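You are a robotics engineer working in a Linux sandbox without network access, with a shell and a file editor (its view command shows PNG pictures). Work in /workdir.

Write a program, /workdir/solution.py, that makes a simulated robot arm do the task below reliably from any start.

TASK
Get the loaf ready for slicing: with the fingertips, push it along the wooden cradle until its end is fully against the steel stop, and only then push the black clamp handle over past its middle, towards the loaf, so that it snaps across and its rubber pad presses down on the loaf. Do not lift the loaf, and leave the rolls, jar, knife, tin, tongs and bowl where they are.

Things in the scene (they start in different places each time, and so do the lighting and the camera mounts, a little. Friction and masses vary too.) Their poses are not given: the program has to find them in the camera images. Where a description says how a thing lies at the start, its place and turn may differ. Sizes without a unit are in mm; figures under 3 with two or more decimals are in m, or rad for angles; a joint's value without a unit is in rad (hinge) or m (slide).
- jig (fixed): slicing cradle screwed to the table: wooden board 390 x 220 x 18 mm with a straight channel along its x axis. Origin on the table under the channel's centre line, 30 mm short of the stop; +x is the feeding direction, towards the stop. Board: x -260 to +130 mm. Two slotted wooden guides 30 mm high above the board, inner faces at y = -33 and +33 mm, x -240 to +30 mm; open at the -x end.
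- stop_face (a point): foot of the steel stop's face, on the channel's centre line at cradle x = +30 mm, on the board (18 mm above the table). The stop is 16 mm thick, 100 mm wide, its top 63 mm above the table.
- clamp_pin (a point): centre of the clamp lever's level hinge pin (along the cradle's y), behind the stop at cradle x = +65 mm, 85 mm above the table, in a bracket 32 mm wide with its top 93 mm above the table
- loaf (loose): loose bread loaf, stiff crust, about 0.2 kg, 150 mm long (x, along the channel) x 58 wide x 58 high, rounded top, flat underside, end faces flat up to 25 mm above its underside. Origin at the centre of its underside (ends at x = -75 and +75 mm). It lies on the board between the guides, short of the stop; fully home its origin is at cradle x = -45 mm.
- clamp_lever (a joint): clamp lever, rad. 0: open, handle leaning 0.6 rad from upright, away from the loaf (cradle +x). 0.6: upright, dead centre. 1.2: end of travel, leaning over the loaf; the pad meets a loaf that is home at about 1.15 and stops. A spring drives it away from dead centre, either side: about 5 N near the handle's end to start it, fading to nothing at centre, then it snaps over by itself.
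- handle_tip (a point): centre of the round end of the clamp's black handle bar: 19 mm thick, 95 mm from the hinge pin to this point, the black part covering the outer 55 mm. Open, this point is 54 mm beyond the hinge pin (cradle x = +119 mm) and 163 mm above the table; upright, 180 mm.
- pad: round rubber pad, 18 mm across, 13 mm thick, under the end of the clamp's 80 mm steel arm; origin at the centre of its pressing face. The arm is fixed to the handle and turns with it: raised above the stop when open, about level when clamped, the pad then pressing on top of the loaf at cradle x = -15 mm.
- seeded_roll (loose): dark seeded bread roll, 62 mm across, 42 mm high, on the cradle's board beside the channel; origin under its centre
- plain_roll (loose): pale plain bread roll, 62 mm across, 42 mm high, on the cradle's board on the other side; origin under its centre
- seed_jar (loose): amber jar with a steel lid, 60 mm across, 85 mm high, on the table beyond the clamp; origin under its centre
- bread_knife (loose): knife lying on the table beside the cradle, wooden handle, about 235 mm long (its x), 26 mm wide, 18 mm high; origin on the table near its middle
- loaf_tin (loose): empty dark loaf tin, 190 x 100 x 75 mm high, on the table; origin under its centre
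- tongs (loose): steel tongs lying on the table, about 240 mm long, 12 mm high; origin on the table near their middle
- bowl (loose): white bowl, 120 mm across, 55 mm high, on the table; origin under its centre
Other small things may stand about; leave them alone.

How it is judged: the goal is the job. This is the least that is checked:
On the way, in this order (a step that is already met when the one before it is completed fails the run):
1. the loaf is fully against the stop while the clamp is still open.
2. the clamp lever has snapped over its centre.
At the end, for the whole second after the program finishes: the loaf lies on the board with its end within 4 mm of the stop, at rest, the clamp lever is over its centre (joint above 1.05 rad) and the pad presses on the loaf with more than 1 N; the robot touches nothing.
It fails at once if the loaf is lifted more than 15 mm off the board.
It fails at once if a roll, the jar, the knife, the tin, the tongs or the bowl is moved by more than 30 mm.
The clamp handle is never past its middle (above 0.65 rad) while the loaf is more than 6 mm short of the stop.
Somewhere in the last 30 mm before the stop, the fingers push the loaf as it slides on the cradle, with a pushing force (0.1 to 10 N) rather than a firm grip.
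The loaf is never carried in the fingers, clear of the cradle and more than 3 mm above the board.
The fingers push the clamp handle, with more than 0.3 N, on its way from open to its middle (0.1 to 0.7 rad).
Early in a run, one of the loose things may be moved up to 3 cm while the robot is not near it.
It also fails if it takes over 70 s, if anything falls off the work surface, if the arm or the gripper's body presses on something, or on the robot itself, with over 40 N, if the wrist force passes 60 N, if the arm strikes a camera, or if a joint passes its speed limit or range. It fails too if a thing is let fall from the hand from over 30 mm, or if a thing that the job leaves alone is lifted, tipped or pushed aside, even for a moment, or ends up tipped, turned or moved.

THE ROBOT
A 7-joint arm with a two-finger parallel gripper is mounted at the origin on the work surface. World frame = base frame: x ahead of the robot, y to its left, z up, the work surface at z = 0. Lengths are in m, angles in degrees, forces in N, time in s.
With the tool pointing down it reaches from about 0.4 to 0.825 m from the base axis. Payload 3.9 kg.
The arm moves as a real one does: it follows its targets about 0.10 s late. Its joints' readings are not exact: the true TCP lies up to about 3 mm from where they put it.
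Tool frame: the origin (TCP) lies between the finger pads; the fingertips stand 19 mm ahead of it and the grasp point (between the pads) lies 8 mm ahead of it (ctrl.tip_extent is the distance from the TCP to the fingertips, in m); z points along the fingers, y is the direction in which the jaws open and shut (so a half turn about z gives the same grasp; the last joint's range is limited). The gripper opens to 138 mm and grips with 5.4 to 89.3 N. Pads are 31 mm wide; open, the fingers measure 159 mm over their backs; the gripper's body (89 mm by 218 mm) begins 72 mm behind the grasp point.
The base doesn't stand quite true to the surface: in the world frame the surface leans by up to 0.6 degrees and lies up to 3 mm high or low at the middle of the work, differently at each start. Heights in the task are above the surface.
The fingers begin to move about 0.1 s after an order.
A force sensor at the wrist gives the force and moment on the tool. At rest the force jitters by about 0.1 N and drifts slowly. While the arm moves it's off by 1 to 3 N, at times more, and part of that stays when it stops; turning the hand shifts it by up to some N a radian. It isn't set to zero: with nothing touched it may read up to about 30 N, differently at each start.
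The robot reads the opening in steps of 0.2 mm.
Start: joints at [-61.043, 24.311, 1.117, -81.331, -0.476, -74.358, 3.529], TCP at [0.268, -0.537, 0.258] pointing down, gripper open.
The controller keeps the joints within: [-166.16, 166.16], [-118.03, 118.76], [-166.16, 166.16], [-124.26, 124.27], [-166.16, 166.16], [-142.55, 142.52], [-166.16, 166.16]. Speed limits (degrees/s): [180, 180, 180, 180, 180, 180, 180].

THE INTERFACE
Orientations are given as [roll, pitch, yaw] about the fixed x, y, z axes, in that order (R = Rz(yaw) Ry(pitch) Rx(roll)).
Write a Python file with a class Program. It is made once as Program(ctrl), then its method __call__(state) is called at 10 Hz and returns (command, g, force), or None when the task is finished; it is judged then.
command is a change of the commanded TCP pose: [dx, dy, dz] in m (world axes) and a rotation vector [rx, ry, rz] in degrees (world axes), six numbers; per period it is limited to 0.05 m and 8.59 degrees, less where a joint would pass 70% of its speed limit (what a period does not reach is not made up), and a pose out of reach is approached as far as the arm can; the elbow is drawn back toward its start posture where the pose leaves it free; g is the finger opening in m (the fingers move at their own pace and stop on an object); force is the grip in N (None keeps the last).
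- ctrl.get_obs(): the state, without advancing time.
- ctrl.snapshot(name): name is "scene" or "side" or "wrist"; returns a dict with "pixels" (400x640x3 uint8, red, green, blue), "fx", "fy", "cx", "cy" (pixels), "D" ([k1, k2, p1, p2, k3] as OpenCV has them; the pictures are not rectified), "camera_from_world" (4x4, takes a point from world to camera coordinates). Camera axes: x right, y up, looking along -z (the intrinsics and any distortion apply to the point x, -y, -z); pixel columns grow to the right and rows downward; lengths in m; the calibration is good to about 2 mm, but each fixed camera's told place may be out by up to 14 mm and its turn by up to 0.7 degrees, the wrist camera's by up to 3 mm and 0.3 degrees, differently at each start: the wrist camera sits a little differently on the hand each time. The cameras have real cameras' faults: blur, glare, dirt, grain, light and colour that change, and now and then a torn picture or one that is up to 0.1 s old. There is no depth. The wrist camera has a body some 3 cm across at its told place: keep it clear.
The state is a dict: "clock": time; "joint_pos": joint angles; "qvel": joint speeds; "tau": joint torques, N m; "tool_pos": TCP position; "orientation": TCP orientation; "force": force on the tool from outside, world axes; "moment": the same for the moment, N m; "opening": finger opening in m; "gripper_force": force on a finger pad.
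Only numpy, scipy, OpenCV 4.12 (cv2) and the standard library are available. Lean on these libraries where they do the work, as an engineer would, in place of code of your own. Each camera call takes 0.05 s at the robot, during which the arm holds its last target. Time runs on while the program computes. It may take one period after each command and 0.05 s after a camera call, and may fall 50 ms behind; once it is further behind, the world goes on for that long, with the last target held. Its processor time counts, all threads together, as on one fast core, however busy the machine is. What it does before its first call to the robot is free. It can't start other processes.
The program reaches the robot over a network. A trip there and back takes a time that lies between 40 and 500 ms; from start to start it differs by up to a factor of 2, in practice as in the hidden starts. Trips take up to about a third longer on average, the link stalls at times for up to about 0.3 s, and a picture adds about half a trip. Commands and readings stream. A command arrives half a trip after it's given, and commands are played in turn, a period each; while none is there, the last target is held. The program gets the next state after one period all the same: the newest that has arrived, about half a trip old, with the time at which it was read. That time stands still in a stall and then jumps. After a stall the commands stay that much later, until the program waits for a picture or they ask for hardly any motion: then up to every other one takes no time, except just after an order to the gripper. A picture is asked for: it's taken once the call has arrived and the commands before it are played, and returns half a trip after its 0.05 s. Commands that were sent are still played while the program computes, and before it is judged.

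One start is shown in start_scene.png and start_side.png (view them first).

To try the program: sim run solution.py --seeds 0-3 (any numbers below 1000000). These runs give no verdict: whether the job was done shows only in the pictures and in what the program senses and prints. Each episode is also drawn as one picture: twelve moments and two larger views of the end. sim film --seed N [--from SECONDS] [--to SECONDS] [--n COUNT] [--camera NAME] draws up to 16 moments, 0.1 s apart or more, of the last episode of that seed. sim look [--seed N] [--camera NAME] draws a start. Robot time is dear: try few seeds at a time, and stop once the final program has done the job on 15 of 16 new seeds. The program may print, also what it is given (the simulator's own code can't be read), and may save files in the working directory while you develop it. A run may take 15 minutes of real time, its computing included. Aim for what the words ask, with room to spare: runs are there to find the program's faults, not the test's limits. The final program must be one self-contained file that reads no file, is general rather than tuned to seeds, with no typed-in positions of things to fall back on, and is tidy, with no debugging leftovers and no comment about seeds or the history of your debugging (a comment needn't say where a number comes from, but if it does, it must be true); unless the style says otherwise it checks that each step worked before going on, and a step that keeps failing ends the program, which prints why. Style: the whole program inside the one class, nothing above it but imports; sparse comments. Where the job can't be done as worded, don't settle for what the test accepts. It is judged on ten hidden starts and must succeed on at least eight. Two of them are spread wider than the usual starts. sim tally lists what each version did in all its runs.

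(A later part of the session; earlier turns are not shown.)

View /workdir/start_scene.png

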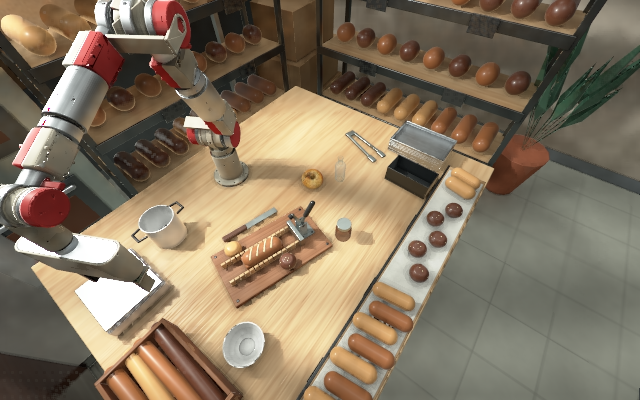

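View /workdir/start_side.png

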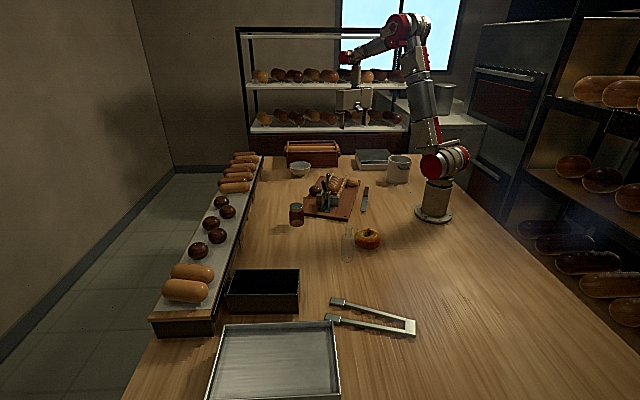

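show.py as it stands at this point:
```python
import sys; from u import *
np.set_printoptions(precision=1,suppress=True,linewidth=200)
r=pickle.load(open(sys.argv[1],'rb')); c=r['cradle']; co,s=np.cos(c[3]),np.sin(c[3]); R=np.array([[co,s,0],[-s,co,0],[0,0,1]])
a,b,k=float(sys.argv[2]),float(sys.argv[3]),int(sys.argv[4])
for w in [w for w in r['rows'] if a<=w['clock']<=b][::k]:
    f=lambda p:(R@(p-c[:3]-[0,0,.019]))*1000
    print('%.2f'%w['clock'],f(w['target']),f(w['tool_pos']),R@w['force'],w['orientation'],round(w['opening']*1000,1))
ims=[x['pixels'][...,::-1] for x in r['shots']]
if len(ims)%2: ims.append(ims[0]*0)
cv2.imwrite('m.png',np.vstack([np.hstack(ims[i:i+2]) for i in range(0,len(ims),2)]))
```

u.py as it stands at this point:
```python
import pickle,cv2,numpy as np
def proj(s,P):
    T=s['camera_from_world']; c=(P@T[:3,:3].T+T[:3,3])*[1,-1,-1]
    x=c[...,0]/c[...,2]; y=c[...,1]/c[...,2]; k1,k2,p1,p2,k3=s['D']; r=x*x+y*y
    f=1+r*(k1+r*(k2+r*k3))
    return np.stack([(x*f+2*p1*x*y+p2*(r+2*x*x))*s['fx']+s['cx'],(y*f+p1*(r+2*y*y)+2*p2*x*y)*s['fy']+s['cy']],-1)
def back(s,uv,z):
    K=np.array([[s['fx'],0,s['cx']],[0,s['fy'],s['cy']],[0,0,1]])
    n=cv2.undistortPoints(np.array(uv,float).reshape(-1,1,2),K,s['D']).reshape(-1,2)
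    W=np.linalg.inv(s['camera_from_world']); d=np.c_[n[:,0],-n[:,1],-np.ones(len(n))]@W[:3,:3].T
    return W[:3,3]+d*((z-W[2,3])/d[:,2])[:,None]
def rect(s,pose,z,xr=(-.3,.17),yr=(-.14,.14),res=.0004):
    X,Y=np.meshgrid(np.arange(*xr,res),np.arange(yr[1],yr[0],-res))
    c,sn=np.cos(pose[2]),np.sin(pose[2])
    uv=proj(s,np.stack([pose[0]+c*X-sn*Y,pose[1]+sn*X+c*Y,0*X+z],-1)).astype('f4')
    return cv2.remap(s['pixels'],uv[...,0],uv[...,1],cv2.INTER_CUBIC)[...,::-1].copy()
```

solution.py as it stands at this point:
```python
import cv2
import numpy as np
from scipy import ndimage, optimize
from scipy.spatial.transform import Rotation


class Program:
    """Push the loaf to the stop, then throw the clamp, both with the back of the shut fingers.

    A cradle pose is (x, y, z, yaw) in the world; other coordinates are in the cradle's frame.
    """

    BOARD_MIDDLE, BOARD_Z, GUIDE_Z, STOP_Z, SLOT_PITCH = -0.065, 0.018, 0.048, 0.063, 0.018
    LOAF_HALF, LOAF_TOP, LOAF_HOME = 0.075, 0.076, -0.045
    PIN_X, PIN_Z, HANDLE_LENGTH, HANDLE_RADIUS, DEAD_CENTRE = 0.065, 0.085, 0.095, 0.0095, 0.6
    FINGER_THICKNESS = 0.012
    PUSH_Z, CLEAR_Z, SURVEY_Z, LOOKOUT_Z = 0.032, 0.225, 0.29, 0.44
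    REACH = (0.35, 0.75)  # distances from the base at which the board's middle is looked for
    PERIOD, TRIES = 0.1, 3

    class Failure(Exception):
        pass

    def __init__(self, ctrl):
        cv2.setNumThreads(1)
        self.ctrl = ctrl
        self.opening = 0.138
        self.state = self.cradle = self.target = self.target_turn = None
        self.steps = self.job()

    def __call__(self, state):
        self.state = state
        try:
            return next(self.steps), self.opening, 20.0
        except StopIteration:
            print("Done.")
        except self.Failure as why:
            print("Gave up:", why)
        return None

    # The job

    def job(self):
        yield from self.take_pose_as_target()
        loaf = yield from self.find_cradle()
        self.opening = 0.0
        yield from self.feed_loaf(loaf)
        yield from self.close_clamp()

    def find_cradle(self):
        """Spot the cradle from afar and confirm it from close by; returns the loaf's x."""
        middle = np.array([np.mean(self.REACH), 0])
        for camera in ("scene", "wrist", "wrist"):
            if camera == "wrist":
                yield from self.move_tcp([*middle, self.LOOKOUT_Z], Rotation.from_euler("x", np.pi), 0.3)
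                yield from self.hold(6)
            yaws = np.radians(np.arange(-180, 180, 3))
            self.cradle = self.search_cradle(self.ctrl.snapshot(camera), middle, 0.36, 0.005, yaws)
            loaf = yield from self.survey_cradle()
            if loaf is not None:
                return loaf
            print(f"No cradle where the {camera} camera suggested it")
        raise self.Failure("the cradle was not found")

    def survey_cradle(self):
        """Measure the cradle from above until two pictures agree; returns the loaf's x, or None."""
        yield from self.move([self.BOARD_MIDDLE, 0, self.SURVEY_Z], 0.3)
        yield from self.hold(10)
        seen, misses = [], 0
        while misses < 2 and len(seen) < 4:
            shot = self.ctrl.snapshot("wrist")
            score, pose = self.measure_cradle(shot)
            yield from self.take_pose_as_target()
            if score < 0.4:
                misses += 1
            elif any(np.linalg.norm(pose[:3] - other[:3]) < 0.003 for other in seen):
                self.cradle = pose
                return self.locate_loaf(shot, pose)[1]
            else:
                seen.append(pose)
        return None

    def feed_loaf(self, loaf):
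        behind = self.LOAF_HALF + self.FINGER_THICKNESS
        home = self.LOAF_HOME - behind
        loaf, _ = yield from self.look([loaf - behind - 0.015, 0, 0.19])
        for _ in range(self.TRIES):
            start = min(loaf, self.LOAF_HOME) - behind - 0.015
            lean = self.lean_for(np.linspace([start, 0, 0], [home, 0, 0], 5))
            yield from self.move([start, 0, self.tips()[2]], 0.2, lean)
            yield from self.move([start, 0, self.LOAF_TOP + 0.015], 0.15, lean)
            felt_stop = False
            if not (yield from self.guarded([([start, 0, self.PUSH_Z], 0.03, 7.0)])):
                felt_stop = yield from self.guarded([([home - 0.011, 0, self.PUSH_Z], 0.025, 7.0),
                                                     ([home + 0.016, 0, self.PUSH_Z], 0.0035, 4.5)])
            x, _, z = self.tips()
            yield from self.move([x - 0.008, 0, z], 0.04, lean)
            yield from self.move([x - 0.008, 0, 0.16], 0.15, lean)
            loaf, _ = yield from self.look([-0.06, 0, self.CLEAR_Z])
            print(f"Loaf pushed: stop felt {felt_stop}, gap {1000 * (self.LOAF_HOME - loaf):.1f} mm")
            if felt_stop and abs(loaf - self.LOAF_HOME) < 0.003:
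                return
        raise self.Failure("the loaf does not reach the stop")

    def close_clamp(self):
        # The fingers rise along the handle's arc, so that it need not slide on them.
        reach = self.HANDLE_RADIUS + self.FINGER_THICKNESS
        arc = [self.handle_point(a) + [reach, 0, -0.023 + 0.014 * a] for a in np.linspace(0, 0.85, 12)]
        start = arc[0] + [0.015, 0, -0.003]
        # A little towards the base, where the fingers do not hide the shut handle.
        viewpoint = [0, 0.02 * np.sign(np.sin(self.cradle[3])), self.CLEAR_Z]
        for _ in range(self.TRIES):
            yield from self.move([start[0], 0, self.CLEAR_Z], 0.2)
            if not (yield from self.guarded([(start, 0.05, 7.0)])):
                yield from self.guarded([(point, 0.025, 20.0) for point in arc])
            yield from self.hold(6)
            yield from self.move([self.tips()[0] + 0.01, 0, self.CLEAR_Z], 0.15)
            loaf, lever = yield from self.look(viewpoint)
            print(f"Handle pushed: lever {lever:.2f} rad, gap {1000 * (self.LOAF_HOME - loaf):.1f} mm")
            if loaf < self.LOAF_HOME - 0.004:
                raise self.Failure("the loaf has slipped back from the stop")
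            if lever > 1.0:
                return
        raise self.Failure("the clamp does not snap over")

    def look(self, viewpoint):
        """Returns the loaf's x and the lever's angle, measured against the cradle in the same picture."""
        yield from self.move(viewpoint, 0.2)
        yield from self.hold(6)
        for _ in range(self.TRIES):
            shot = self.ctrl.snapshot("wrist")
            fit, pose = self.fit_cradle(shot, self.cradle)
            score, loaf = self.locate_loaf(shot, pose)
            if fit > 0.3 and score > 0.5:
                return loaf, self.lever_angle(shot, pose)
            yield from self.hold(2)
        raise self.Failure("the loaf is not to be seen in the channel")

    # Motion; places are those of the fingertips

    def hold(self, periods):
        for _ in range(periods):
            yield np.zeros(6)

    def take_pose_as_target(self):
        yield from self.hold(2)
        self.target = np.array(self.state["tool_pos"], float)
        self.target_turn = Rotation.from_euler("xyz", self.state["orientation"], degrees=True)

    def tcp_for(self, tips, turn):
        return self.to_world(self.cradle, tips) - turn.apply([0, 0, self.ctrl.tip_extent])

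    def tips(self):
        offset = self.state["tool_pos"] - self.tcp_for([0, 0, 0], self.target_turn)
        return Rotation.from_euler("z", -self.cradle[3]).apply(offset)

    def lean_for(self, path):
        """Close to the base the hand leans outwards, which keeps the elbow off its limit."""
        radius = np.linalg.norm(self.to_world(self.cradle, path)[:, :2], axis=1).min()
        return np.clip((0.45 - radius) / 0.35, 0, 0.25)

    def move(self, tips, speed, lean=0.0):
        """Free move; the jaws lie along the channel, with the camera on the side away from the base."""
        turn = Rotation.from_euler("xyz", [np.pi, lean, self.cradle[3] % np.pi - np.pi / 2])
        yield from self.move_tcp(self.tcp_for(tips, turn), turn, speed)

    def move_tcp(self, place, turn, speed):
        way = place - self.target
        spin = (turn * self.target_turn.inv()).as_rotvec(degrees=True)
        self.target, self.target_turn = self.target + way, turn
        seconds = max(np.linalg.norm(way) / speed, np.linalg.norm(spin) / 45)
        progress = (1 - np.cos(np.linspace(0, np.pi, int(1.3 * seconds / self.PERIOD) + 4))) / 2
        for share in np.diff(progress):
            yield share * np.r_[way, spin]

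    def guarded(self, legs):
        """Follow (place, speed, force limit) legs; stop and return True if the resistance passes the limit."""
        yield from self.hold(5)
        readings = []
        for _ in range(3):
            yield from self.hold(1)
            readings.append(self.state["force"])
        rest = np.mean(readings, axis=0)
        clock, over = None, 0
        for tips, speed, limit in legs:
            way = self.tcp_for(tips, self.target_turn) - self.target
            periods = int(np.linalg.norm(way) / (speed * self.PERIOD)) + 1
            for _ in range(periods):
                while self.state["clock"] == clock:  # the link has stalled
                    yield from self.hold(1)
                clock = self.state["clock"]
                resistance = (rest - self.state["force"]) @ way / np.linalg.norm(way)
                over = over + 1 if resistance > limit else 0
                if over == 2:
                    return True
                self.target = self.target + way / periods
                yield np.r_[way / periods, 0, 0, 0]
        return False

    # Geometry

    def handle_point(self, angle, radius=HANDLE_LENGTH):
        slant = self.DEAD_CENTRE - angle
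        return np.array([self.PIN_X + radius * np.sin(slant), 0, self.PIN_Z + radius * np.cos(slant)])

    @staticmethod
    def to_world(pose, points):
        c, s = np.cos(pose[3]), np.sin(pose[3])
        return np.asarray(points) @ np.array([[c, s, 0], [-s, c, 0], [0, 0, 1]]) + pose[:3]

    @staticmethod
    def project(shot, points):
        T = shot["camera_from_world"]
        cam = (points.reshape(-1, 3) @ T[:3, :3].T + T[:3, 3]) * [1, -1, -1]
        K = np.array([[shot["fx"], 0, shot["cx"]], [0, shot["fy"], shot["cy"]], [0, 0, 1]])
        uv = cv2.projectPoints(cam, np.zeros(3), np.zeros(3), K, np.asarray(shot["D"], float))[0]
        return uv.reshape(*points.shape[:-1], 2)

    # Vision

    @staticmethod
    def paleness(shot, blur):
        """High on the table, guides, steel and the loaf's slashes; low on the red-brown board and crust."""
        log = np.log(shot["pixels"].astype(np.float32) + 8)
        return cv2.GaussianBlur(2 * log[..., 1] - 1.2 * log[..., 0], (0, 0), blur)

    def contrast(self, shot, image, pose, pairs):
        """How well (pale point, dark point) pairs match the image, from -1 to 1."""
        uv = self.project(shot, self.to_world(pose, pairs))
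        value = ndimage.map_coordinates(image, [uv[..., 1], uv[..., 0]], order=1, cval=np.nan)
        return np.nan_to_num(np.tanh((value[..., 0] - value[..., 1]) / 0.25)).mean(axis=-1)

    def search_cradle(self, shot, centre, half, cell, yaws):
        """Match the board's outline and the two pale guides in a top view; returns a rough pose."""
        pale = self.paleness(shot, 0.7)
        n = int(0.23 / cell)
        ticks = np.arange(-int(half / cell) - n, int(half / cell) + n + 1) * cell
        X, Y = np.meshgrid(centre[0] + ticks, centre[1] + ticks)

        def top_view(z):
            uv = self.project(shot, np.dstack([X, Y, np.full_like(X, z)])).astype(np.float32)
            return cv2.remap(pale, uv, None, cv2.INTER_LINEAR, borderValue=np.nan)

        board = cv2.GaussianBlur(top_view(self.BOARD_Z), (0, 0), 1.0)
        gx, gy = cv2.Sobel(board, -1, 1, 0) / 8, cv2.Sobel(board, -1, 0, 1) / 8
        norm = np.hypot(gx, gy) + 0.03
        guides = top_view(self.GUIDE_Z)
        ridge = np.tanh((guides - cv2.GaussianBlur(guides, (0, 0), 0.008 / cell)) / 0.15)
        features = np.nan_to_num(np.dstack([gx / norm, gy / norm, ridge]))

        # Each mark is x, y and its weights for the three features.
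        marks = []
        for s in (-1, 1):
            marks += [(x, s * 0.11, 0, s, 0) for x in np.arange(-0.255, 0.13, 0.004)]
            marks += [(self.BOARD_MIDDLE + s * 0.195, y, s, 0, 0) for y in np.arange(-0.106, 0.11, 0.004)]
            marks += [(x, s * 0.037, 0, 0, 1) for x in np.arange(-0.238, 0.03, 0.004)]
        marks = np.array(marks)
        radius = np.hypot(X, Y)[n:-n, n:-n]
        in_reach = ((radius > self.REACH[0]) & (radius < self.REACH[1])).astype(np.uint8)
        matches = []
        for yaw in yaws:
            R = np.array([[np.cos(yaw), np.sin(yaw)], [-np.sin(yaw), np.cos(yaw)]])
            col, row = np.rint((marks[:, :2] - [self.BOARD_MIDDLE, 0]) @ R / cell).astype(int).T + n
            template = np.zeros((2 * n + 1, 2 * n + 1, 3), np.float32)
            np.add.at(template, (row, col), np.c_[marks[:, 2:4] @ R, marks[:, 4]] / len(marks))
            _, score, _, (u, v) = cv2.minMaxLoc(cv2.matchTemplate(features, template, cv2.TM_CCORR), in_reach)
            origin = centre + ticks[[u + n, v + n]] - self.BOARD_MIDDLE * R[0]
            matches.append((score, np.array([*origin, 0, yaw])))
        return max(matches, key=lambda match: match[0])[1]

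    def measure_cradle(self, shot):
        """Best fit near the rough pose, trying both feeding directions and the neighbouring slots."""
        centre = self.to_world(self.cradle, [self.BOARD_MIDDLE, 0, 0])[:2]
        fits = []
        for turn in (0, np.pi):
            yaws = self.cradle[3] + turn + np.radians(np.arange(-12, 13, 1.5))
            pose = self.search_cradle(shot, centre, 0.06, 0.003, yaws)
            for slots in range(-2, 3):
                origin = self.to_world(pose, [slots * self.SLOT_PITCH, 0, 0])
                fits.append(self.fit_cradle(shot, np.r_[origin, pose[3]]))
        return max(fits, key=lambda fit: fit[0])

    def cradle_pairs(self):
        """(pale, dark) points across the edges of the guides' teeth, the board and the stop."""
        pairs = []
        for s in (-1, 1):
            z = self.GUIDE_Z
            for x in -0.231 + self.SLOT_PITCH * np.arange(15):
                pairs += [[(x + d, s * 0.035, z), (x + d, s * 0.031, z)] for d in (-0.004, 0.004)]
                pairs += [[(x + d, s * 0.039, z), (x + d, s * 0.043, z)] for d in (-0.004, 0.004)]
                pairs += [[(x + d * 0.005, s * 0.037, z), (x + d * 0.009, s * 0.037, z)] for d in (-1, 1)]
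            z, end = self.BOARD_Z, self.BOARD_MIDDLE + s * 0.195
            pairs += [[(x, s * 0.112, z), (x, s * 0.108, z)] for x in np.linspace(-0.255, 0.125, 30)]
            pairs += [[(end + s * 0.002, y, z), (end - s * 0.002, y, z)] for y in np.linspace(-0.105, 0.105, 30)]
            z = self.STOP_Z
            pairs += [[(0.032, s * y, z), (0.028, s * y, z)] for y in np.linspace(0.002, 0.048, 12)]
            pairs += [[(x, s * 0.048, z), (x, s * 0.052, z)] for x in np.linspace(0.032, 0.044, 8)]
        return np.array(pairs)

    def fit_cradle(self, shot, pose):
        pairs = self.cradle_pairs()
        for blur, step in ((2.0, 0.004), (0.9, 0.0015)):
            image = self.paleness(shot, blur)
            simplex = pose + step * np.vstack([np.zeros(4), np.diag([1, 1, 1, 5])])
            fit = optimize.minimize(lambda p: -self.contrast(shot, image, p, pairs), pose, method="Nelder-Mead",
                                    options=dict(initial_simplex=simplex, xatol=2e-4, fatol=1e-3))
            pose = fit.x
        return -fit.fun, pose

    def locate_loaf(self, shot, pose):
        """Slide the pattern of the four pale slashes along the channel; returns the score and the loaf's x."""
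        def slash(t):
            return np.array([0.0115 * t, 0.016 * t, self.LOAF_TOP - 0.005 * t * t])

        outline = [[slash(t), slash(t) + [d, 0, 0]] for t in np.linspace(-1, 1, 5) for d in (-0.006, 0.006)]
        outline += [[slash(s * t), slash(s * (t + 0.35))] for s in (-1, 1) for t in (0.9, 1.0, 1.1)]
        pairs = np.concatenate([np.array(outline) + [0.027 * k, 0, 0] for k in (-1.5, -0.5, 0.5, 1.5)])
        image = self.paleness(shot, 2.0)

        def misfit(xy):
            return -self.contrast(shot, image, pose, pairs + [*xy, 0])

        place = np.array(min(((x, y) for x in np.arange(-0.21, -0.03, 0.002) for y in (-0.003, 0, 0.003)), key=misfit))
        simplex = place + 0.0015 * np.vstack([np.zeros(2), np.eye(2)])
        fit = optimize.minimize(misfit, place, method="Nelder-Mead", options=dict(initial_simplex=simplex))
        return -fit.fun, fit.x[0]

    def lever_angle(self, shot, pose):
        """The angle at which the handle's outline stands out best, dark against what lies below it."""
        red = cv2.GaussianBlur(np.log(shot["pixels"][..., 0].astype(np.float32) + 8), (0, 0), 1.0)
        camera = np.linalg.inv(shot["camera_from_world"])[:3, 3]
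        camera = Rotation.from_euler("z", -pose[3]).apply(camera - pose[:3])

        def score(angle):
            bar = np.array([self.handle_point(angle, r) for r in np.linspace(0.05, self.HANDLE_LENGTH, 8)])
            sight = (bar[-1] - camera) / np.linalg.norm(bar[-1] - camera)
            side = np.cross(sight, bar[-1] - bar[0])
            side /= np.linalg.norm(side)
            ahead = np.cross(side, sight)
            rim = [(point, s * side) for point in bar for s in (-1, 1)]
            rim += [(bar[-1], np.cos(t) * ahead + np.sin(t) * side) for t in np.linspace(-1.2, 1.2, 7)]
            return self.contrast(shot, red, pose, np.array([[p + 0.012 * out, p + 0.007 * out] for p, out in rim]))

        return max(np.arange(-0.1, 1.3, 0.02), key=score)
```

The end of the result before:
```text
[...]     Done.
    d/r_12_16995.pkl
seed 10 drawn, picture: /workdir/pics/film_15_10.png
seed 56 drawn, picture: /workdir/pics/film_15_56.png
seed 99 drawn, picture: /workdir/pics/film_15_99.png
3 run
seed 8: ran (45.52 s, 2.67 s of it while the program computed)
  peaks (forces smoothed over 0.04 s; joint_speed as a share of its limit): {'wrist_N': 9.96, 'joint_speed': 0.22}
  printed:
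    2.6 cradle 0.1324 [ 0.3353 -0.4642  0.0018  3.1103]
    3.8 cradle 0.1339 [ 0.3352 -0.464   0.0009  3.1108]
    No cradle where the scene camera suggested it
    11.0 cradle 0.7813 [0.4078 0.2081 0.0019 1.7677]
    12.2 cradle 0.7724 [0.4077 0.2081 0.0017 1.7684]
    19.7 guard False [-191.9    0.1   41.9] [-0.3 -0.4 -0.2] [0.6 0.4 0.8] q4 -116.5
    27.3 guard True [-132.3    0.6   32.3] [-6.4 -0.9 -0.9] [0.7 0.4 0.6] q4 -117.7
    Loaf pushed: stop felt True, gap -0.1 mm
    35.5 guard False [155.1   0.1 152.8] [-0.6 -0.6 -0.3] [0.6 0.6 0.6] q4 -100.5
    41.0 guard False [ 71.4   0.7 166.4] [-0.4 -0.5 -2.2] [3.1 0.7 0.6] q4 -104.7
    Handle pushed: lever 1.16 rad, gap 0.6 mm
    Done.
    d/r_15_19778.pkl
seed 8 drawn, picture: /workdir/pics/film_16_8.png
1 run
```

```bash
cd /workdir; python3 show.py d/r_12_16995.pkl 27.3 30.4 1; python3 -c "
from u import *
o=pickle.load(open('d/p1.pkl','rb'))
cv2.imwrite('m.png',np.hstack([cv2.resize(o['ascene']['pixels'][180:400,40:300,::-1],None,fx=3,fy=3,interpolation=2),cv2.resize(o['aside']['pixels'][80:300,220:480,::-1],None,fx=3,fy=3,interpolation=2)]))"
```

View /workdir/m.png

```text
27.38 [155.1   0.  225. ] [157.7   1.1 224.9] [ 3.2 -4.8  0.9] [-180.    -0.    19.1] 0.5
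27.48 [155.1   0.  225. ] [155.8   0.5 224.9] [ 3.1 -4.2  1.6] [180.   -0.   18.8] 0.5
27.58 [155.1   0.  225. ] [153.7  -0.1 225. ] [ 2.8 -4.6  0.7] [179.9  -0.   18.6] 0.5
27.68 [155.1   0.  225. ] [151.5  -0.6 225. ] [ 2.7 -4.5  1. ] [179.9  -0.   18.4] 0.5
27.78 [155.1   0.  225. ] [150.1  -0.6 225. ] [ 2.2 -4.4  1.1] [179.9  -0.   18.2] 0.5
27.88 [155.1   0.  220.1] [152.3  -0.5 225. ] [ 2.8 -4.1  1.5] [179.9  -0.   18.4] 0.5
27.98 [155.1   0.  215.3] [155.4  -0.2 224.9] [ 3.3 -4.4  1.1] [-180.    -0.    18.7] 0.5
28.08 [155.1   0.  210.4] [156.2   0.1 224.9] [ 3.1 -4.4  1.5] [-180.     0.    18.8] 0.5
28.18 [155.1   0.  205.5] [156.   -0.6 223.3] [ 2.8 -4.   0.9] [180.    0.   18.8] 0.5
28.28 [155.1   0.  200.7] [156.2  -4.2 219.6] [ 3.5 -6.1  1.4] [-179.9   -0.5   18.7] 0.5
28.38 [155.1   0.  195.8] [155.1  -2.4 213.6] [ 2.8 -4.4  0.9] [-179.9   -0.2   18.7] 0.5
28.48 [155.1   0.  190.9] [154.8  -1.4 207.9] [ 3.3 -4.2  1.4] [-180.    -0.1   18.6] 0.5
28.57 [155.1   0.  186.1] [155.   -0.9 202.9] [ 3.5 -4.3  1.3] [-180.    -0.1   18.7] 0.5
28.69 [155.1   0.  181.2] [155.1  -0.5 197. ] [ 3.1 -4.4  1.3] [-180.    -0.    18.7] 0.5
28.78 [155.1   0.  176.3] [155.2  -0.3 192.4] [ 2.7 -4.2  1.3] [-180.    -0.    18.7] 0.5
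28.88 [155.1   0.  171.5] [155.2  -0.2 187.4] [ 2.9 -4.5  0.9] [-180.    -0.    18.7] 0.5
28.98 [155.1   0.  166.6] [155.2  -0.2 182.5] [ 3.1 -4.9  0.9] [-180.    -0.    18.7] 0.5
29.09 [155.1   0.  161.7] [155.2  -0.1 177.2] [ 2.6 -4.7  1.4] [-180.    -0.    18.7] 0.5
29.18 [155.1   0.  156.9] [155.3  -0.2 172.7] [ 3.4 -4.3  1.1] [-180.    -0.    18.7] 0.5
29.28 [155.1   0.  152. ] [155.2  -0.2 167.8] [ 3.1 -3.8  0.8] [-180.    -0.    18.7] 0.5
29.38 [155.1   0.  147.1] [155.3  -0.2 163. ] [ 2.9 -4.1  1.3] [-180.    -0.    18.7] 0.5
29.48 [155.1   0.  142.3] [155.2  -0.2 158.1] [ 3.  -4.1  1.1] [-180.    -0.    18.7] 0.5
29.59 [155.1   0.  137.4] [155.2  -0.2 152.8] [ 3.1 -4.3  1.2] [-180.    -0.    18.7] 0.5
29.69 [155.1   0.  137.4] [155.2  -0.2 147.9] [ 3.3 -4.   0.8] [-180.    -0.    18.7] 0.5
29.78 [155.1   0.  137.4] [155.2  -0.2 143.5] [ 3.4 -4.2  1.2] [-180.    -0.    18.7] 0.5
29.88 [155.1   0.  137.4] [155.2  -0.1 138.7] [ 3.4 -4.6  0.5] [-180.     0.    18.7] 0.5
29.99 [155.1   0.  137.4] [155.2  -0.  137.4] [ 3.3 -4.6  1.2] [-180.     0.    18.7] 0.5
30.08 [155.1   0.  137.4] [155.1   0.1 137.3] [ 2.9 -4.2  1. ] [-180.     0.    18.7] 0.5
30.18 [155.1   0.  137.4] [155.1   0.2 137.3] [ 2.9 -4.1  1.1] [-180.     0.    18.7] 0.5
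30.27 [155.1   0.  137.4] [155.1   0.3 137.2] [ 2.9 -4.5  1.2] [-180.     0.    18.7] 0.5
30.38 [155.1   0.  137.4] [155.1   0.5 137.1] [ 2.8 -4.4  1.3] [180.    0.   18.7] 0.5
```

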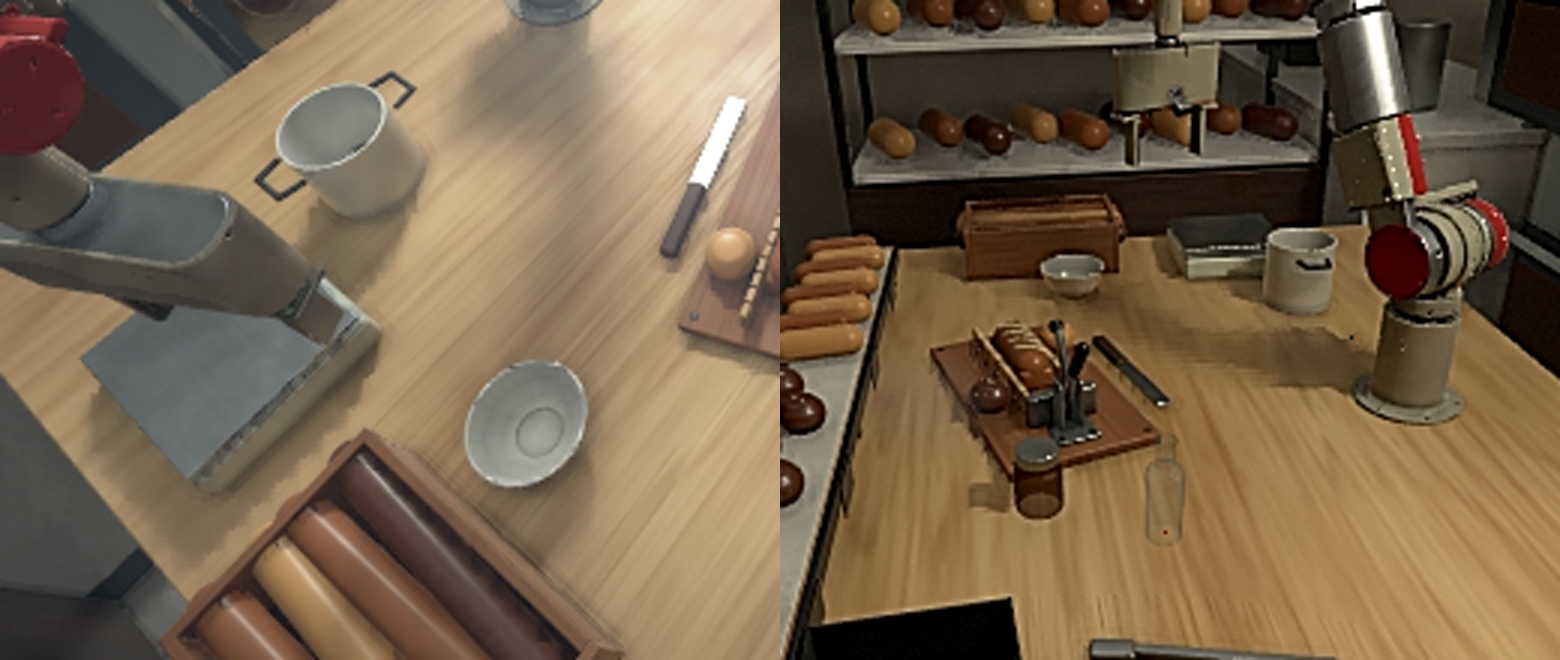

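```bash
cd /workdir; python3 -c "
from u import *
o=pickle.load(open('d/p1.pkl','rb'))
print('crate foot',back(o['aside'],[[220+(965-780)/3,80+278/3],[220+(1120-780)/3,80+272/3]],0))
for z in (.08,.1,.12,.14): print(z,back(o['ascene'],[[40+365/3,180+430/3]],z),back(o['aside'],[[220+(1122-780)/3,80+222/3]],z))
print('bottle',back(o['aside'],[[220+(1163-780)/3,80+538/3]],0),[back(o['aside'],[[220+(1167-780)/3,80+437/3]],z)[0].round(3) for z in (.1,.12,.14)])
"
```

```text
crate foot [[ 0.64831989 -0.5530843   0.        ]
 [ 0.34142249 -0.54799462  0.        ]]
0.08 [[ 0.35172312 -0.55217924  0.08      ]] [[ 0.32850776 -0.61768508  0.08      ]]
0.1 [[ 0.36337908 -0.55002633  0.1       ]] [[ 0.33742992 -0.55852683  0.1       ]]
0.12 [[ 0.37503504 -0.54787343  0.12      ]] [[ 0.34635208 -0.49936857  0.12      ]]
0.14 [[ 0.38669101 -0.54572053  0.14      ]] [[ 0.35527424 -0.44021031  0.14      ]]
bottle [[4.09474099e-01 2.75037438e-01 1.11022302e-16]] [array([0.398, 0.217, 0.1  ]), array([0.404, 0.248, 0.12 ]), array([0.411, 0.279, 0.14 ])]
```

```bash
cd /workdir; sed -i 's/if felt_stop and abs(loaf - self.LOAF_HOME) < 0.003:/if felt_stop and loaf > self.LOAF_HOME - 0.003:/' solution.py; sim run solution.py --seeds 2000-2007
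```

```text
seed 2000: ran (48.87 s, 3.14 s of it while the program computed)
  peaks (forces smoothed over 0.04 s; joint_speed as a share of its limit): {'wrist_N': 7.81, 'joint_speed': 0.21}
  printed:
    No cradle where the scene camera suggested it
    Loaf pushed: stop felt True, gap -1.5 mm
    Handle pushed: lever 1.10 rad, gap -1.3 mm
    Done.
seed 2001: ran (39.98 s, 2.17 s of it while the program computed)
  peaks (forces smoothed over 0.04 s; joint_speed as a share of its limit): {'wrist_N': 8.87, 'joint_speed': 0.19}
  printed:
    Loaf pushed: stop felt True, gap -2.1 mm
    Handle pushed: lever 1.22 rad, gap -1.1 mm
    Done.
seed 2002: ran (38.81 s, 1.47 s of it while the program computed)
  peaks (forces smoothed over 0.04 s; joint_speed as a share of its limit): {'wrist_N': 9.33, 'joint_speed': 0.16}
  printed:
    Loaf pushed: stop felt True, gap -1.2 mm
    Handle pushed: lever 1.16 rad, gap -0.3 mm
    Done.
seed 2003: ran (37.52 s, 1.49 s of it while the program computed)
  peaks (forces smoothed over 0.04 s; joint_speed as a share of its limit): {'wrist_N': 9.47, 'joint_speed': 0.14}
  printed:
    Loaf pushed: stop felt True, gap -1.8 mm
    Handle pushed: lever 1.10 rad, gap -1.0 mm
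    Done.
seed 2004: ran (38.0 s, 1.39 s of it while the program computed)
  peaks (forces smoothed over 0.04 s; joint_speed as a share of its limit): {'wrist_N': 5.96, 'joint_speed': 0.15}
  printed:
    Loaf pushed: stop felt True, gap 0.0 mm
    Handle pushed: lever 1.12 rad, gap 0.7 mm
    Done.
seed 2005: ran (41.0 s, 1.56 s of it while the program computed)
  peaks (forces smoothed over 0.04 s; joint_speed as a share of its limit): {'wrist_N': 5.66, 'joint_speed': 0.16}
  printed:
    Loaf pushed: stop felt True, gap 0.6 mm
    Handle pushed: lever 1.16 rad, gap 0.9 mm
    Done.
seed 2006: ran (39.72 s, 1.5 s of it while the program computed)
  peaks (forces smoothed over 0.04 s; joint_speed as a share of its limit): {'wrist_N': 8.3, 'joint_speed': 0.15}
  printed:
    Loaf pushed: stop felt True, gap -1.3 mm
    Handle pushed: lever 1.10 rad, gap -1.4 mm
    Done.
seed 2007: ran (40.99 s, 1.47 s of it while the program computed)
  peaks (forces smoothed over 0.04 s; joint_speed as a share of its limit): {'wrist_N': 9.24, 'joint_speed': 0.17}
  printed:
    Loaf pushed: stop felt True, gap 0.7 mm
    Handle pushed: lever 1.16 rad, gap 1.1 mm
    Done.
seed 2000 drawn, picture: /workdir/pics/film_24_2000.png
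seed 2001 drawn, picture: /workdir/pics/film_24_2001.png
seed 2002 drawn, picture: /workdir/pics/film_24_2002.png
seed 2003 drawn, picture: /workdir/pics/film_24_2003.png
seed 2004 drawn, picture: /workdir/pics/film_24_2004.png
seed 2005 drawn, picture: /workdir/pics/film_24_2005.png
seed 2006 drawn, picture: /workdir/pics/film_24_2006.png
seed 2007 drawn, picture: /workdir/pics/film_24_2007.png
8 run
```

```bash
cd /workdir; sim run solution.py --seeds 2008-2015; python3 -c "
import cv2,numpy as np,glob
ims=[cv2.resize(cv2.imread(glob.glob(f'pics/film_*_{s}.png')[0])[675:1050,:600],(480,300)) for s in range(2000,2016)]
cv2.imwrite('m.png',np.vstack([np.hstack(ims[i:i+4]) for i in range(0,16,4)]))"
```

View /workdir/m.png

View /workdir/pics/film_24_2000.png

```text
seed 2008: ran (41.36 s, 1.57 s of it while the program computed)
  peaks (forces smoothed over 0.04 s; joint_speed as a share of its limit): {'wrist_N': 7.55, 'joint_speed': 0.17}
  printed:
    Loaf pushed: stop felt True, gap -0.9 mm
    Handle pushed: lever 1.12 rad, gap -0.3 mm
    Done.
seed 2009: ran (40.16 s, 1.54 s of it while the program computed)
  peaks (forces smoothed over 0.04 s; joint_speed as a share of its limit): {'wrist_N': 8.58, 'joint_speed': 0.16}
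  printed:
    Loaf pushed: stop felt True, gap -0.3 mm
    Handle pushed: lever 1.16 rad, gap 0.5 mm
    Done.
seed 2010: ran (39.61 s, 1.56 s of it while the program computed)
  peaks (forces smoothed over 0.04 s; joint_speed as a share of its limit): {'wrist_N': 7.95, 'joint_speed': 0.17}
  printed:
    Loaf pushed: stop felt True, gap -0.2 mm
    Handle pushed: lever 1.04 rad, gap 0.5 mm
    Done.
seed 2011: ran (39.94 s, 1.52 s of it while the program computed)
  peaks (forces smoothed over 0.04 s; joint_speed as a share of its limit): {'wrist_N': 10.5, 'joint_speed': 0.17}
  printed:
    Loaf pushed: stop felt True, gap 0.2 mm
    Handle pushed: lever 1.12 rad, gap 0.4 mm
    Done.
seed 2012: ran (37.78 s, 1.49 s of it while the program computed)
  peaks (forces smoothed over 0.04 s; joint_speed as a share of its limit): {'wrist_N': 8.08, 'joint_speed': 0.14}
  printed:
    Loaf pushed: stop felt True, gap -2.1 mm
    Handle pushed: lever 1.12 rad, gap -1.3 mm
    Done.
seed 2013: ran (38.27 s, 1.47 s of it while the program computed)
  peaks (forces smoothed over 0.04 s; joint_speed as a share of its limit): {'wrist_N': 7.72, 'joint_speed': 0.15}
  printed:
    Loaf pushed: stop felt True, gap -0.2 mm
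    Handle pushed: lever 1.18 rad, gap 0.5 mm
    Done.
seed 2014: ran (39.38 s, 1.56 s of it while the program computed)
  peaks (forces smoothed over 0.04 s; joint_speed as a share of its limit): {'wrist_N': 8.5, 'joint_speed': 0.17}
  printed:
    Loaf pushed: stop felt True, gap 0.1 mm
    Handle pushed: lever 1.16 rad, gap 0.4 mm
    Done.
seed 2015: ran (40.14 s, 1.58 s of it while the program computed)
  peaks (forces smoothed over 0.04 s; joint_speed as a share of its limit): {'wrist_N': 7.68, 'joint_speed': 0.15}
  printed:
    Loaf pushed: stop felt True, gap -0.9 mm
    Handle pushed: lever 1.12 rad, gap -0.1 mm
    Done.
seed 2008 drawn, picture: /workdir/pics/film_32_2008.png
seed 2009 drawn, picture: /workdir/pics/film_32_2009.png
seed 2010 drawn, picture: /workdir/pics/film_32_2010.png
seed 2011 drawn, picture: /workdir/pics/film_32_2011.png
seed 2012 drawn, picture: /workdir/pics/film_32_2012.png
seed 2013 drawn, picture: /workdir/pics/film_32_2013.png
seed 2014 drawn, picture: /workdir/pics/film_32_2014.png
seed 2015 drawn, picture: /workdir/pics/film_32_2015.png
8 run
```

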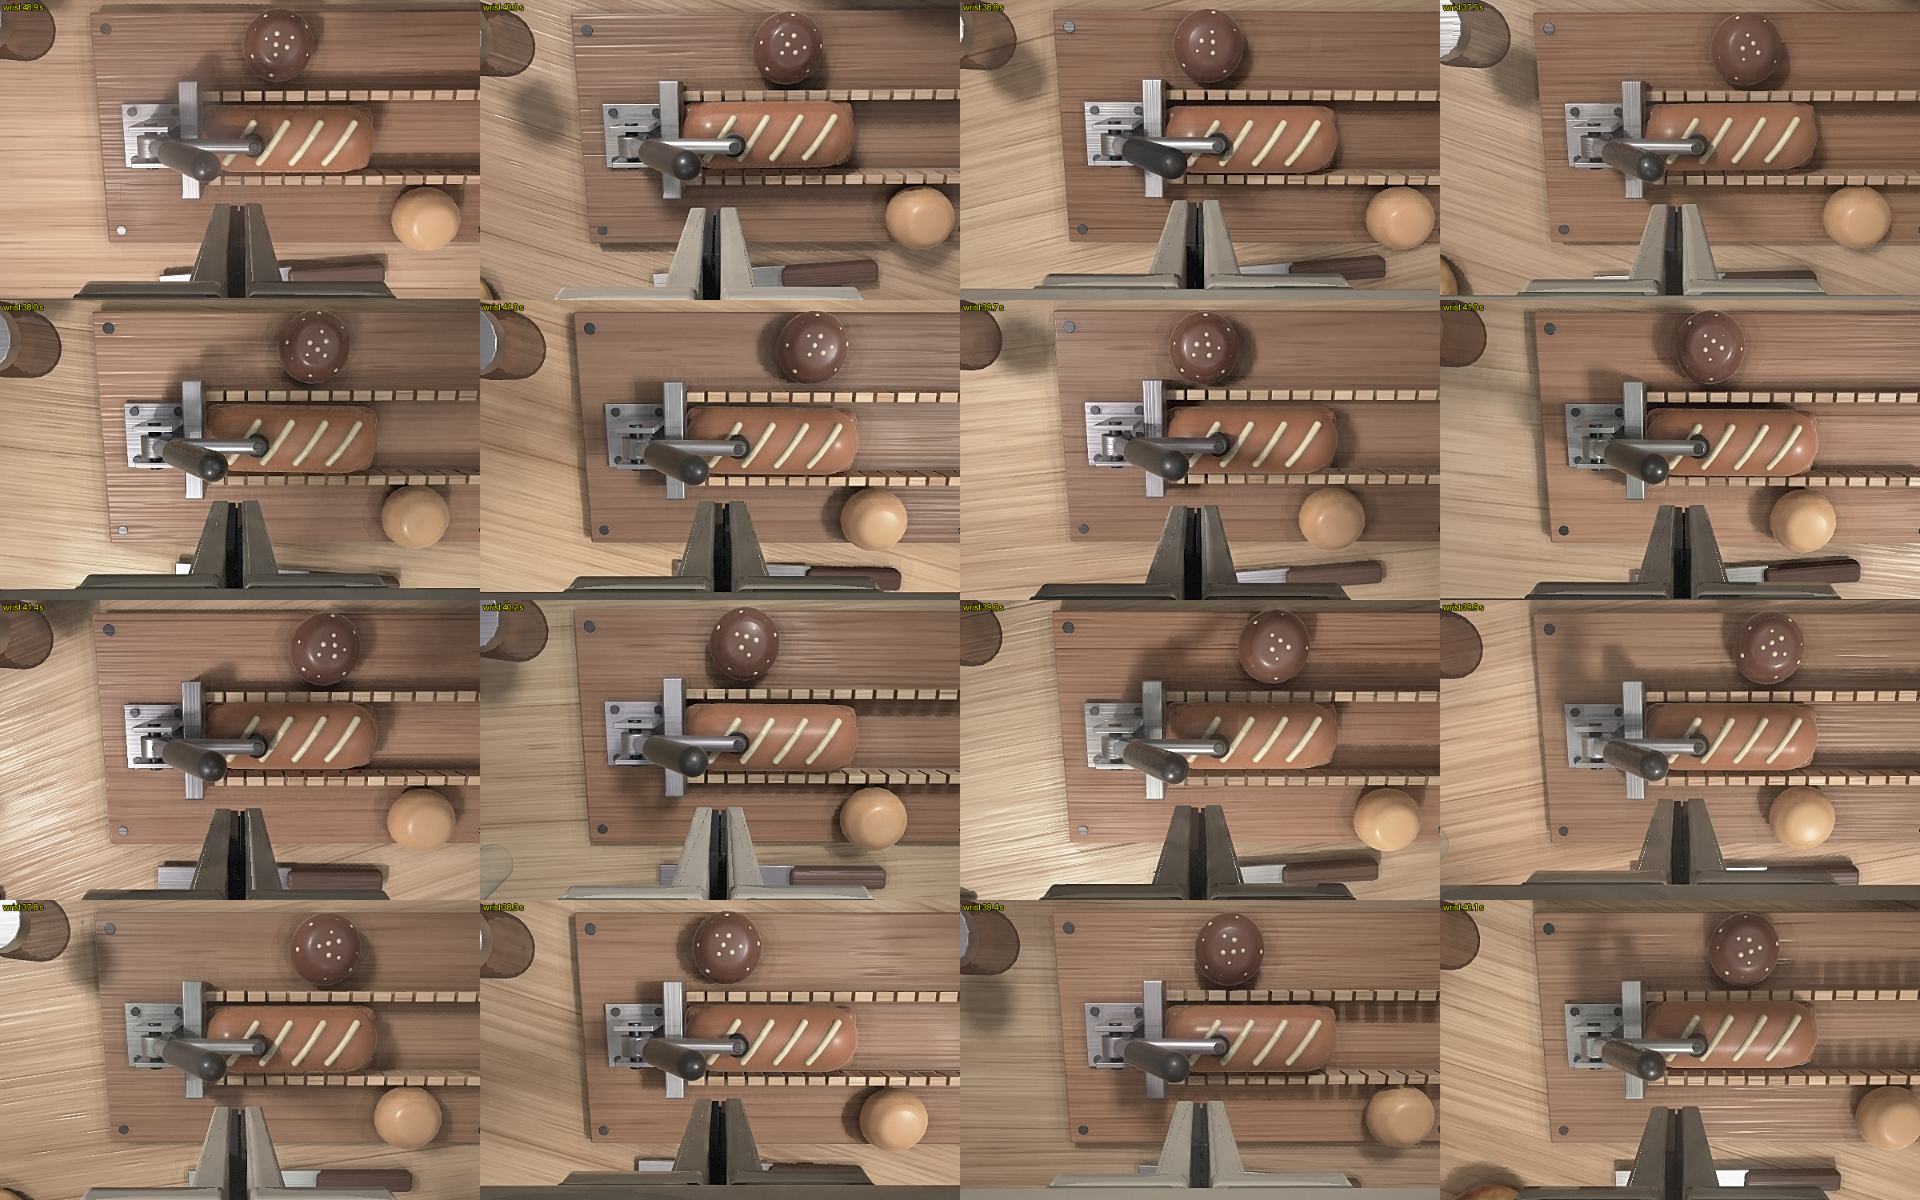

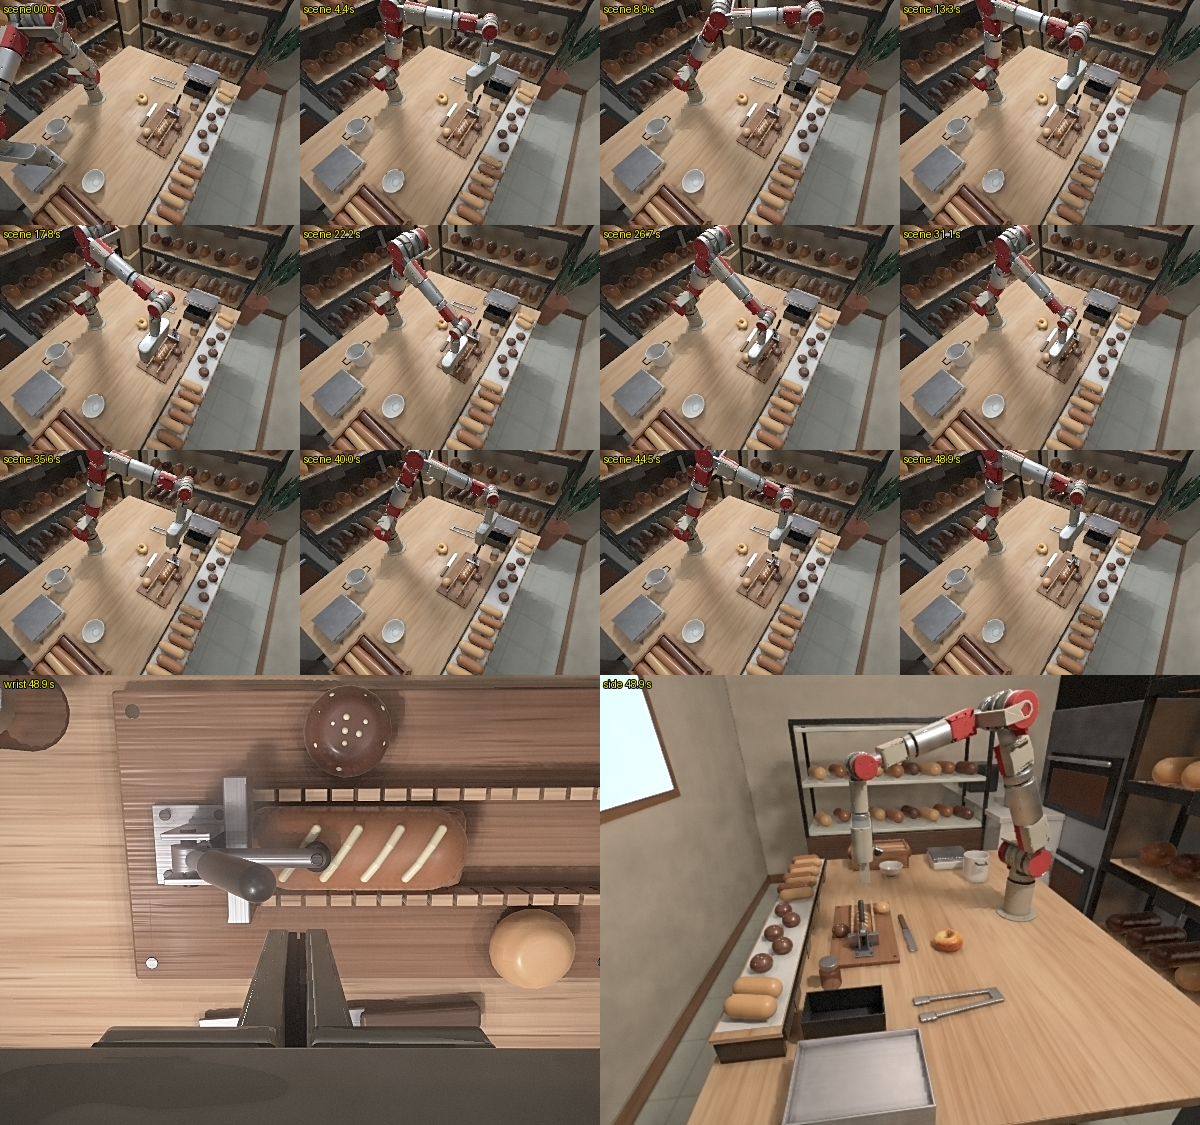

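```bash
cd /workdir; sim tally; rm -rf d L R.npy m.png dev*.py t[1-5].py tail.py probe.py show.py u.py vis.py __pycache__; ls; sed -n 1,125p solution.py
```

```text
version 1, probe.py: 1 runs, on seeds 1; peak wrist force 3 N, highest fall 0 mm, largest shift of a thing to be left alone 0 mm
version 2, probe.py: 1 runs, on seeds 1; peak wrist force 3 N, highest fall 0 mm, largest shift of a thing to be left alone 0 mm
version 3, dev.py: 1 runs, on seeds 1; peak wrist force 9 N, highest fall 0 mm, largest shift of a thing to be left alone 0 mm
version 4, dev.py: 4 runs, on seeds 9,16,24,32; peak wrist force 17 N, highest fall 0 mm, largest shift of a thing to be left alone 0 mm
version 5, dev.py: 4 runs, on seeds 5,8,10,16; peak wrist force 10 N, highest fall 0 mm, largest shift of a thing to be left alone 0 mm
version 6, dev_lean.py: 1 runs, on seeds 24; peak wrist force 6 N, highest fall 0 mm, largest shift of a thing to be left alone 0 mm
version 7, dev.py: 3 runs, on seeds 10,56,99; peak wrist force 9 N, highest fall 0 mm, largest shift of a thing to be left alone 0 mm
version 8, dev_fb.py: 1 runs, on seeds 8; peak wrist force 10 N, highest fall 0 mm, largest shift of a thing to be left alone 0 mm
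version 9, solution.py as it stands: 16 runs, on seeds 2000-2015; peak wrist force 10 N, highest fall 0 mm, largest shift of a thing to be left alone 0 mm
pics
solution.py
start_scene.png
start_side.png
import cv2
import numpy as np
from scipy import ndimage, optimize
from scipy.spatial.transform import Rotation


class Program:
    """Push the loaf to the stop, then throw the clamp, both with the back of the shut fingers.

    A cradle pose is (x, y, z, yaw) in the world; other coordinates are in the cradle's frame.
    """

    BOARD_MIDDLE, BOARD_Z, GUIDE_Z, STOP_Z, SLOT_PITCH = -0.065, 0.018, 0.048, 0.063, 0.018
    LOAF_HALF, LOAF_TOP, LOAF_HOME = 0.075, 0.076, -0.045
    PIN_X, PIN_Z, HANDLE_LENGTH, HANDLE_RADIUS, DEAD_CENTRE = 0.065, 0.085, 0.095, 0.0095, 0.6
    FINGER_THICKNESS = 0.012
    PUSH_Z, CLEAR_Z, SURVEY_Z, LOOKOUT_Z = 0.032, 0.225, 0.29, 0.44
    REACH = (0.35, 0.75)  # distances from the base at which the board's middle is looked for
    PERIOD, TRIES = 0.1, 3

    class Failure(Exception):
        pass

    def __init__(self, ctrl):
        cv2.setNumThreads(1)
        self.ctrl = ctrl
        self.opening = 0.138
        self.state = self.cradle = self.target = self.target_turn = None
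        self.steps = self.job()

    def __call__(self, state):
        self.state = state
        try:
            return next(self.steps), self.opening, 20.0
        except StopIteration:
            print("Done.")
        except self.Failure as why:
            print("Gave up:", why)
        return None

    # The job

    def job(self):
        yield from self.take_pose_as_target()
        loaf = yield from self.find_cradle()
        self.opening = 0.0
        yield from self.feed_loaf(loaf)
        yield from self.close_clamp()

    def find_cradle(self):
        """Spot the cradle from afar and confirm it from close by; returns the loaf's x."""
        middle = np.array([np.mean(self.REACH), 0])
        for camera in ("scene", "wrist", "wrist"):
            if camera == "wrist":
                yield from self.move_tcp([*middle, self.LOOKOUT_Z], Rotation.from_euler("x", np.pi), 0.3)
                yield from self.hold(6)
            yaws = np.radians(np.arange(-180, 180, 3))
            self.cradle = self.search_cradle(self.ctrl.snapshot(camera), middle, 0.36, 0.005, yaws)
            loaf = yield from self.survey_cradle()
            if loaf is not None:
                return loaf
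            print(f"No cradle where the {camera} camera suggested it")
        raise self.Failure("the cradle was not found")

    def survey_cradle(self):
        """Measure the cradle from above until two pictures agree; returns the loaf's x, or None."""
        yield from self.move([self.BOARD_MIDDLE, 0, self.SURVEY_Z], 0.3)
        yield from self.hold(10)
        seen, misses = [], 0
        while misses < 2 and len(seen) < 4:
            shot = self.ctrl.snapshot("wrist")
            score, pose = self.measure_cradle(shot)
            yield from self.take_pose_as_target()
            if score < 0.4:
                misses += 1
            elif any(np.linalg.norm(pose[:3] - other[:3]) < 0.003 for other in seen):
                self.cradle = pose
                return self.locate_loaf(shot, pose)[1]
            else:
                seen.append(pose)
        return None

    def feed_loaf(self, loaf):
        behind = self.LOAF_HALF + self.FINGER_THICKNESS
        home = self.LOAF_HOME - behind
        loaf, _ = yield from self.look([loaf - behind - 0.015, 0, 0.19])
        for _ in range(self.TRIES):
            start = min(loaf, self.LOAF_HOME) - behind - 0.015
            lean = self.lean_for(np.linspace([start, 0, 0], [home, 0, 0], 5))
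            yield from self.move([start, 0, self.tips()[2]], 0.2, lean)
            yield from self.move([start, 0, self.LOAF_TOP + 0.015], 0.15, lean)
            felt_stop = False
            if not (yield from self.guarded([([start, 0, self.PUSH_Z], 0.03, 7.0)])):
                felt_stop = yield from self.guarded([([home - 0.011, 0, self.PUSH_Z], 0.025, 7.0),
                                                     ([home + 0.016, 0, self.PUSH_Z], 0.0035, 4.5)])
            x, _, z = self.tips()
            yield from self.move([x - 0.008, 0, z], 0.04, lean)
            yield from self.move([x - 0.008, 0, 0.16], 0.15, lean)
            loaf, _ = yield from self.look([-0.06, 0, self.CLEAR_Z])
            print(f"Loaf pushed: stop felt {felt_stop}, gap {1000 * (self.LOAF_HOME - loaf):.1f} mm")
            if felt_stop and loaf > self.LOAF_HOME - 0.003:
                return
        raise self.Failure("the loaf does not reach the stop")

    def close_clamp(self):
        # The fingers rise along the handle's arc, so that it need not slide on them.
        reach = self.HANDLE_RADIUS + self.FINGER_THICKNESS
        arc = [self.handle_point(a) + [reach, 0, -0.023 + 0.014 * a] for a in np.linspace(0, 0.85, 12)]
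        start = arc[0] + [0.015, 0, -0.003]
        # A little towards the base, where the fingers do not hide the shut handle.
        viewpoint = [0, 0.02 * np.sign(np.sin(self.cradle[3])), self.CLEAR_Z]
        for _ in range(self.TRIES):
            yield from self.move([start[0], 0, self.CLEAR_Z], 0.2)
            if not (yield from self.guarded([(start, 0.05, 7.0)])):
                yield from self.guarded([(point, 0.025, 20.0) for point in arc])
            yield from self.hold(6)
            yield from self.move([self.tips()[0] + 0.01, 0, self.CLEAR_Z], 0.15)
            loaf, lever = yield from self.look(viewpoint)
            print(f"Handle pushed: lever {lever:.2f} rad, gap {1000 * (self.LOAF_HOME - loaf):.1f} mm")
            if loaf < self.LOAF_HOME - 0.004:
                raise self.Failure("the loaf has slipped back from the stop")
            if lever > 1.0:
                return
        raise self.Failure("the clamp does not snap over")
```

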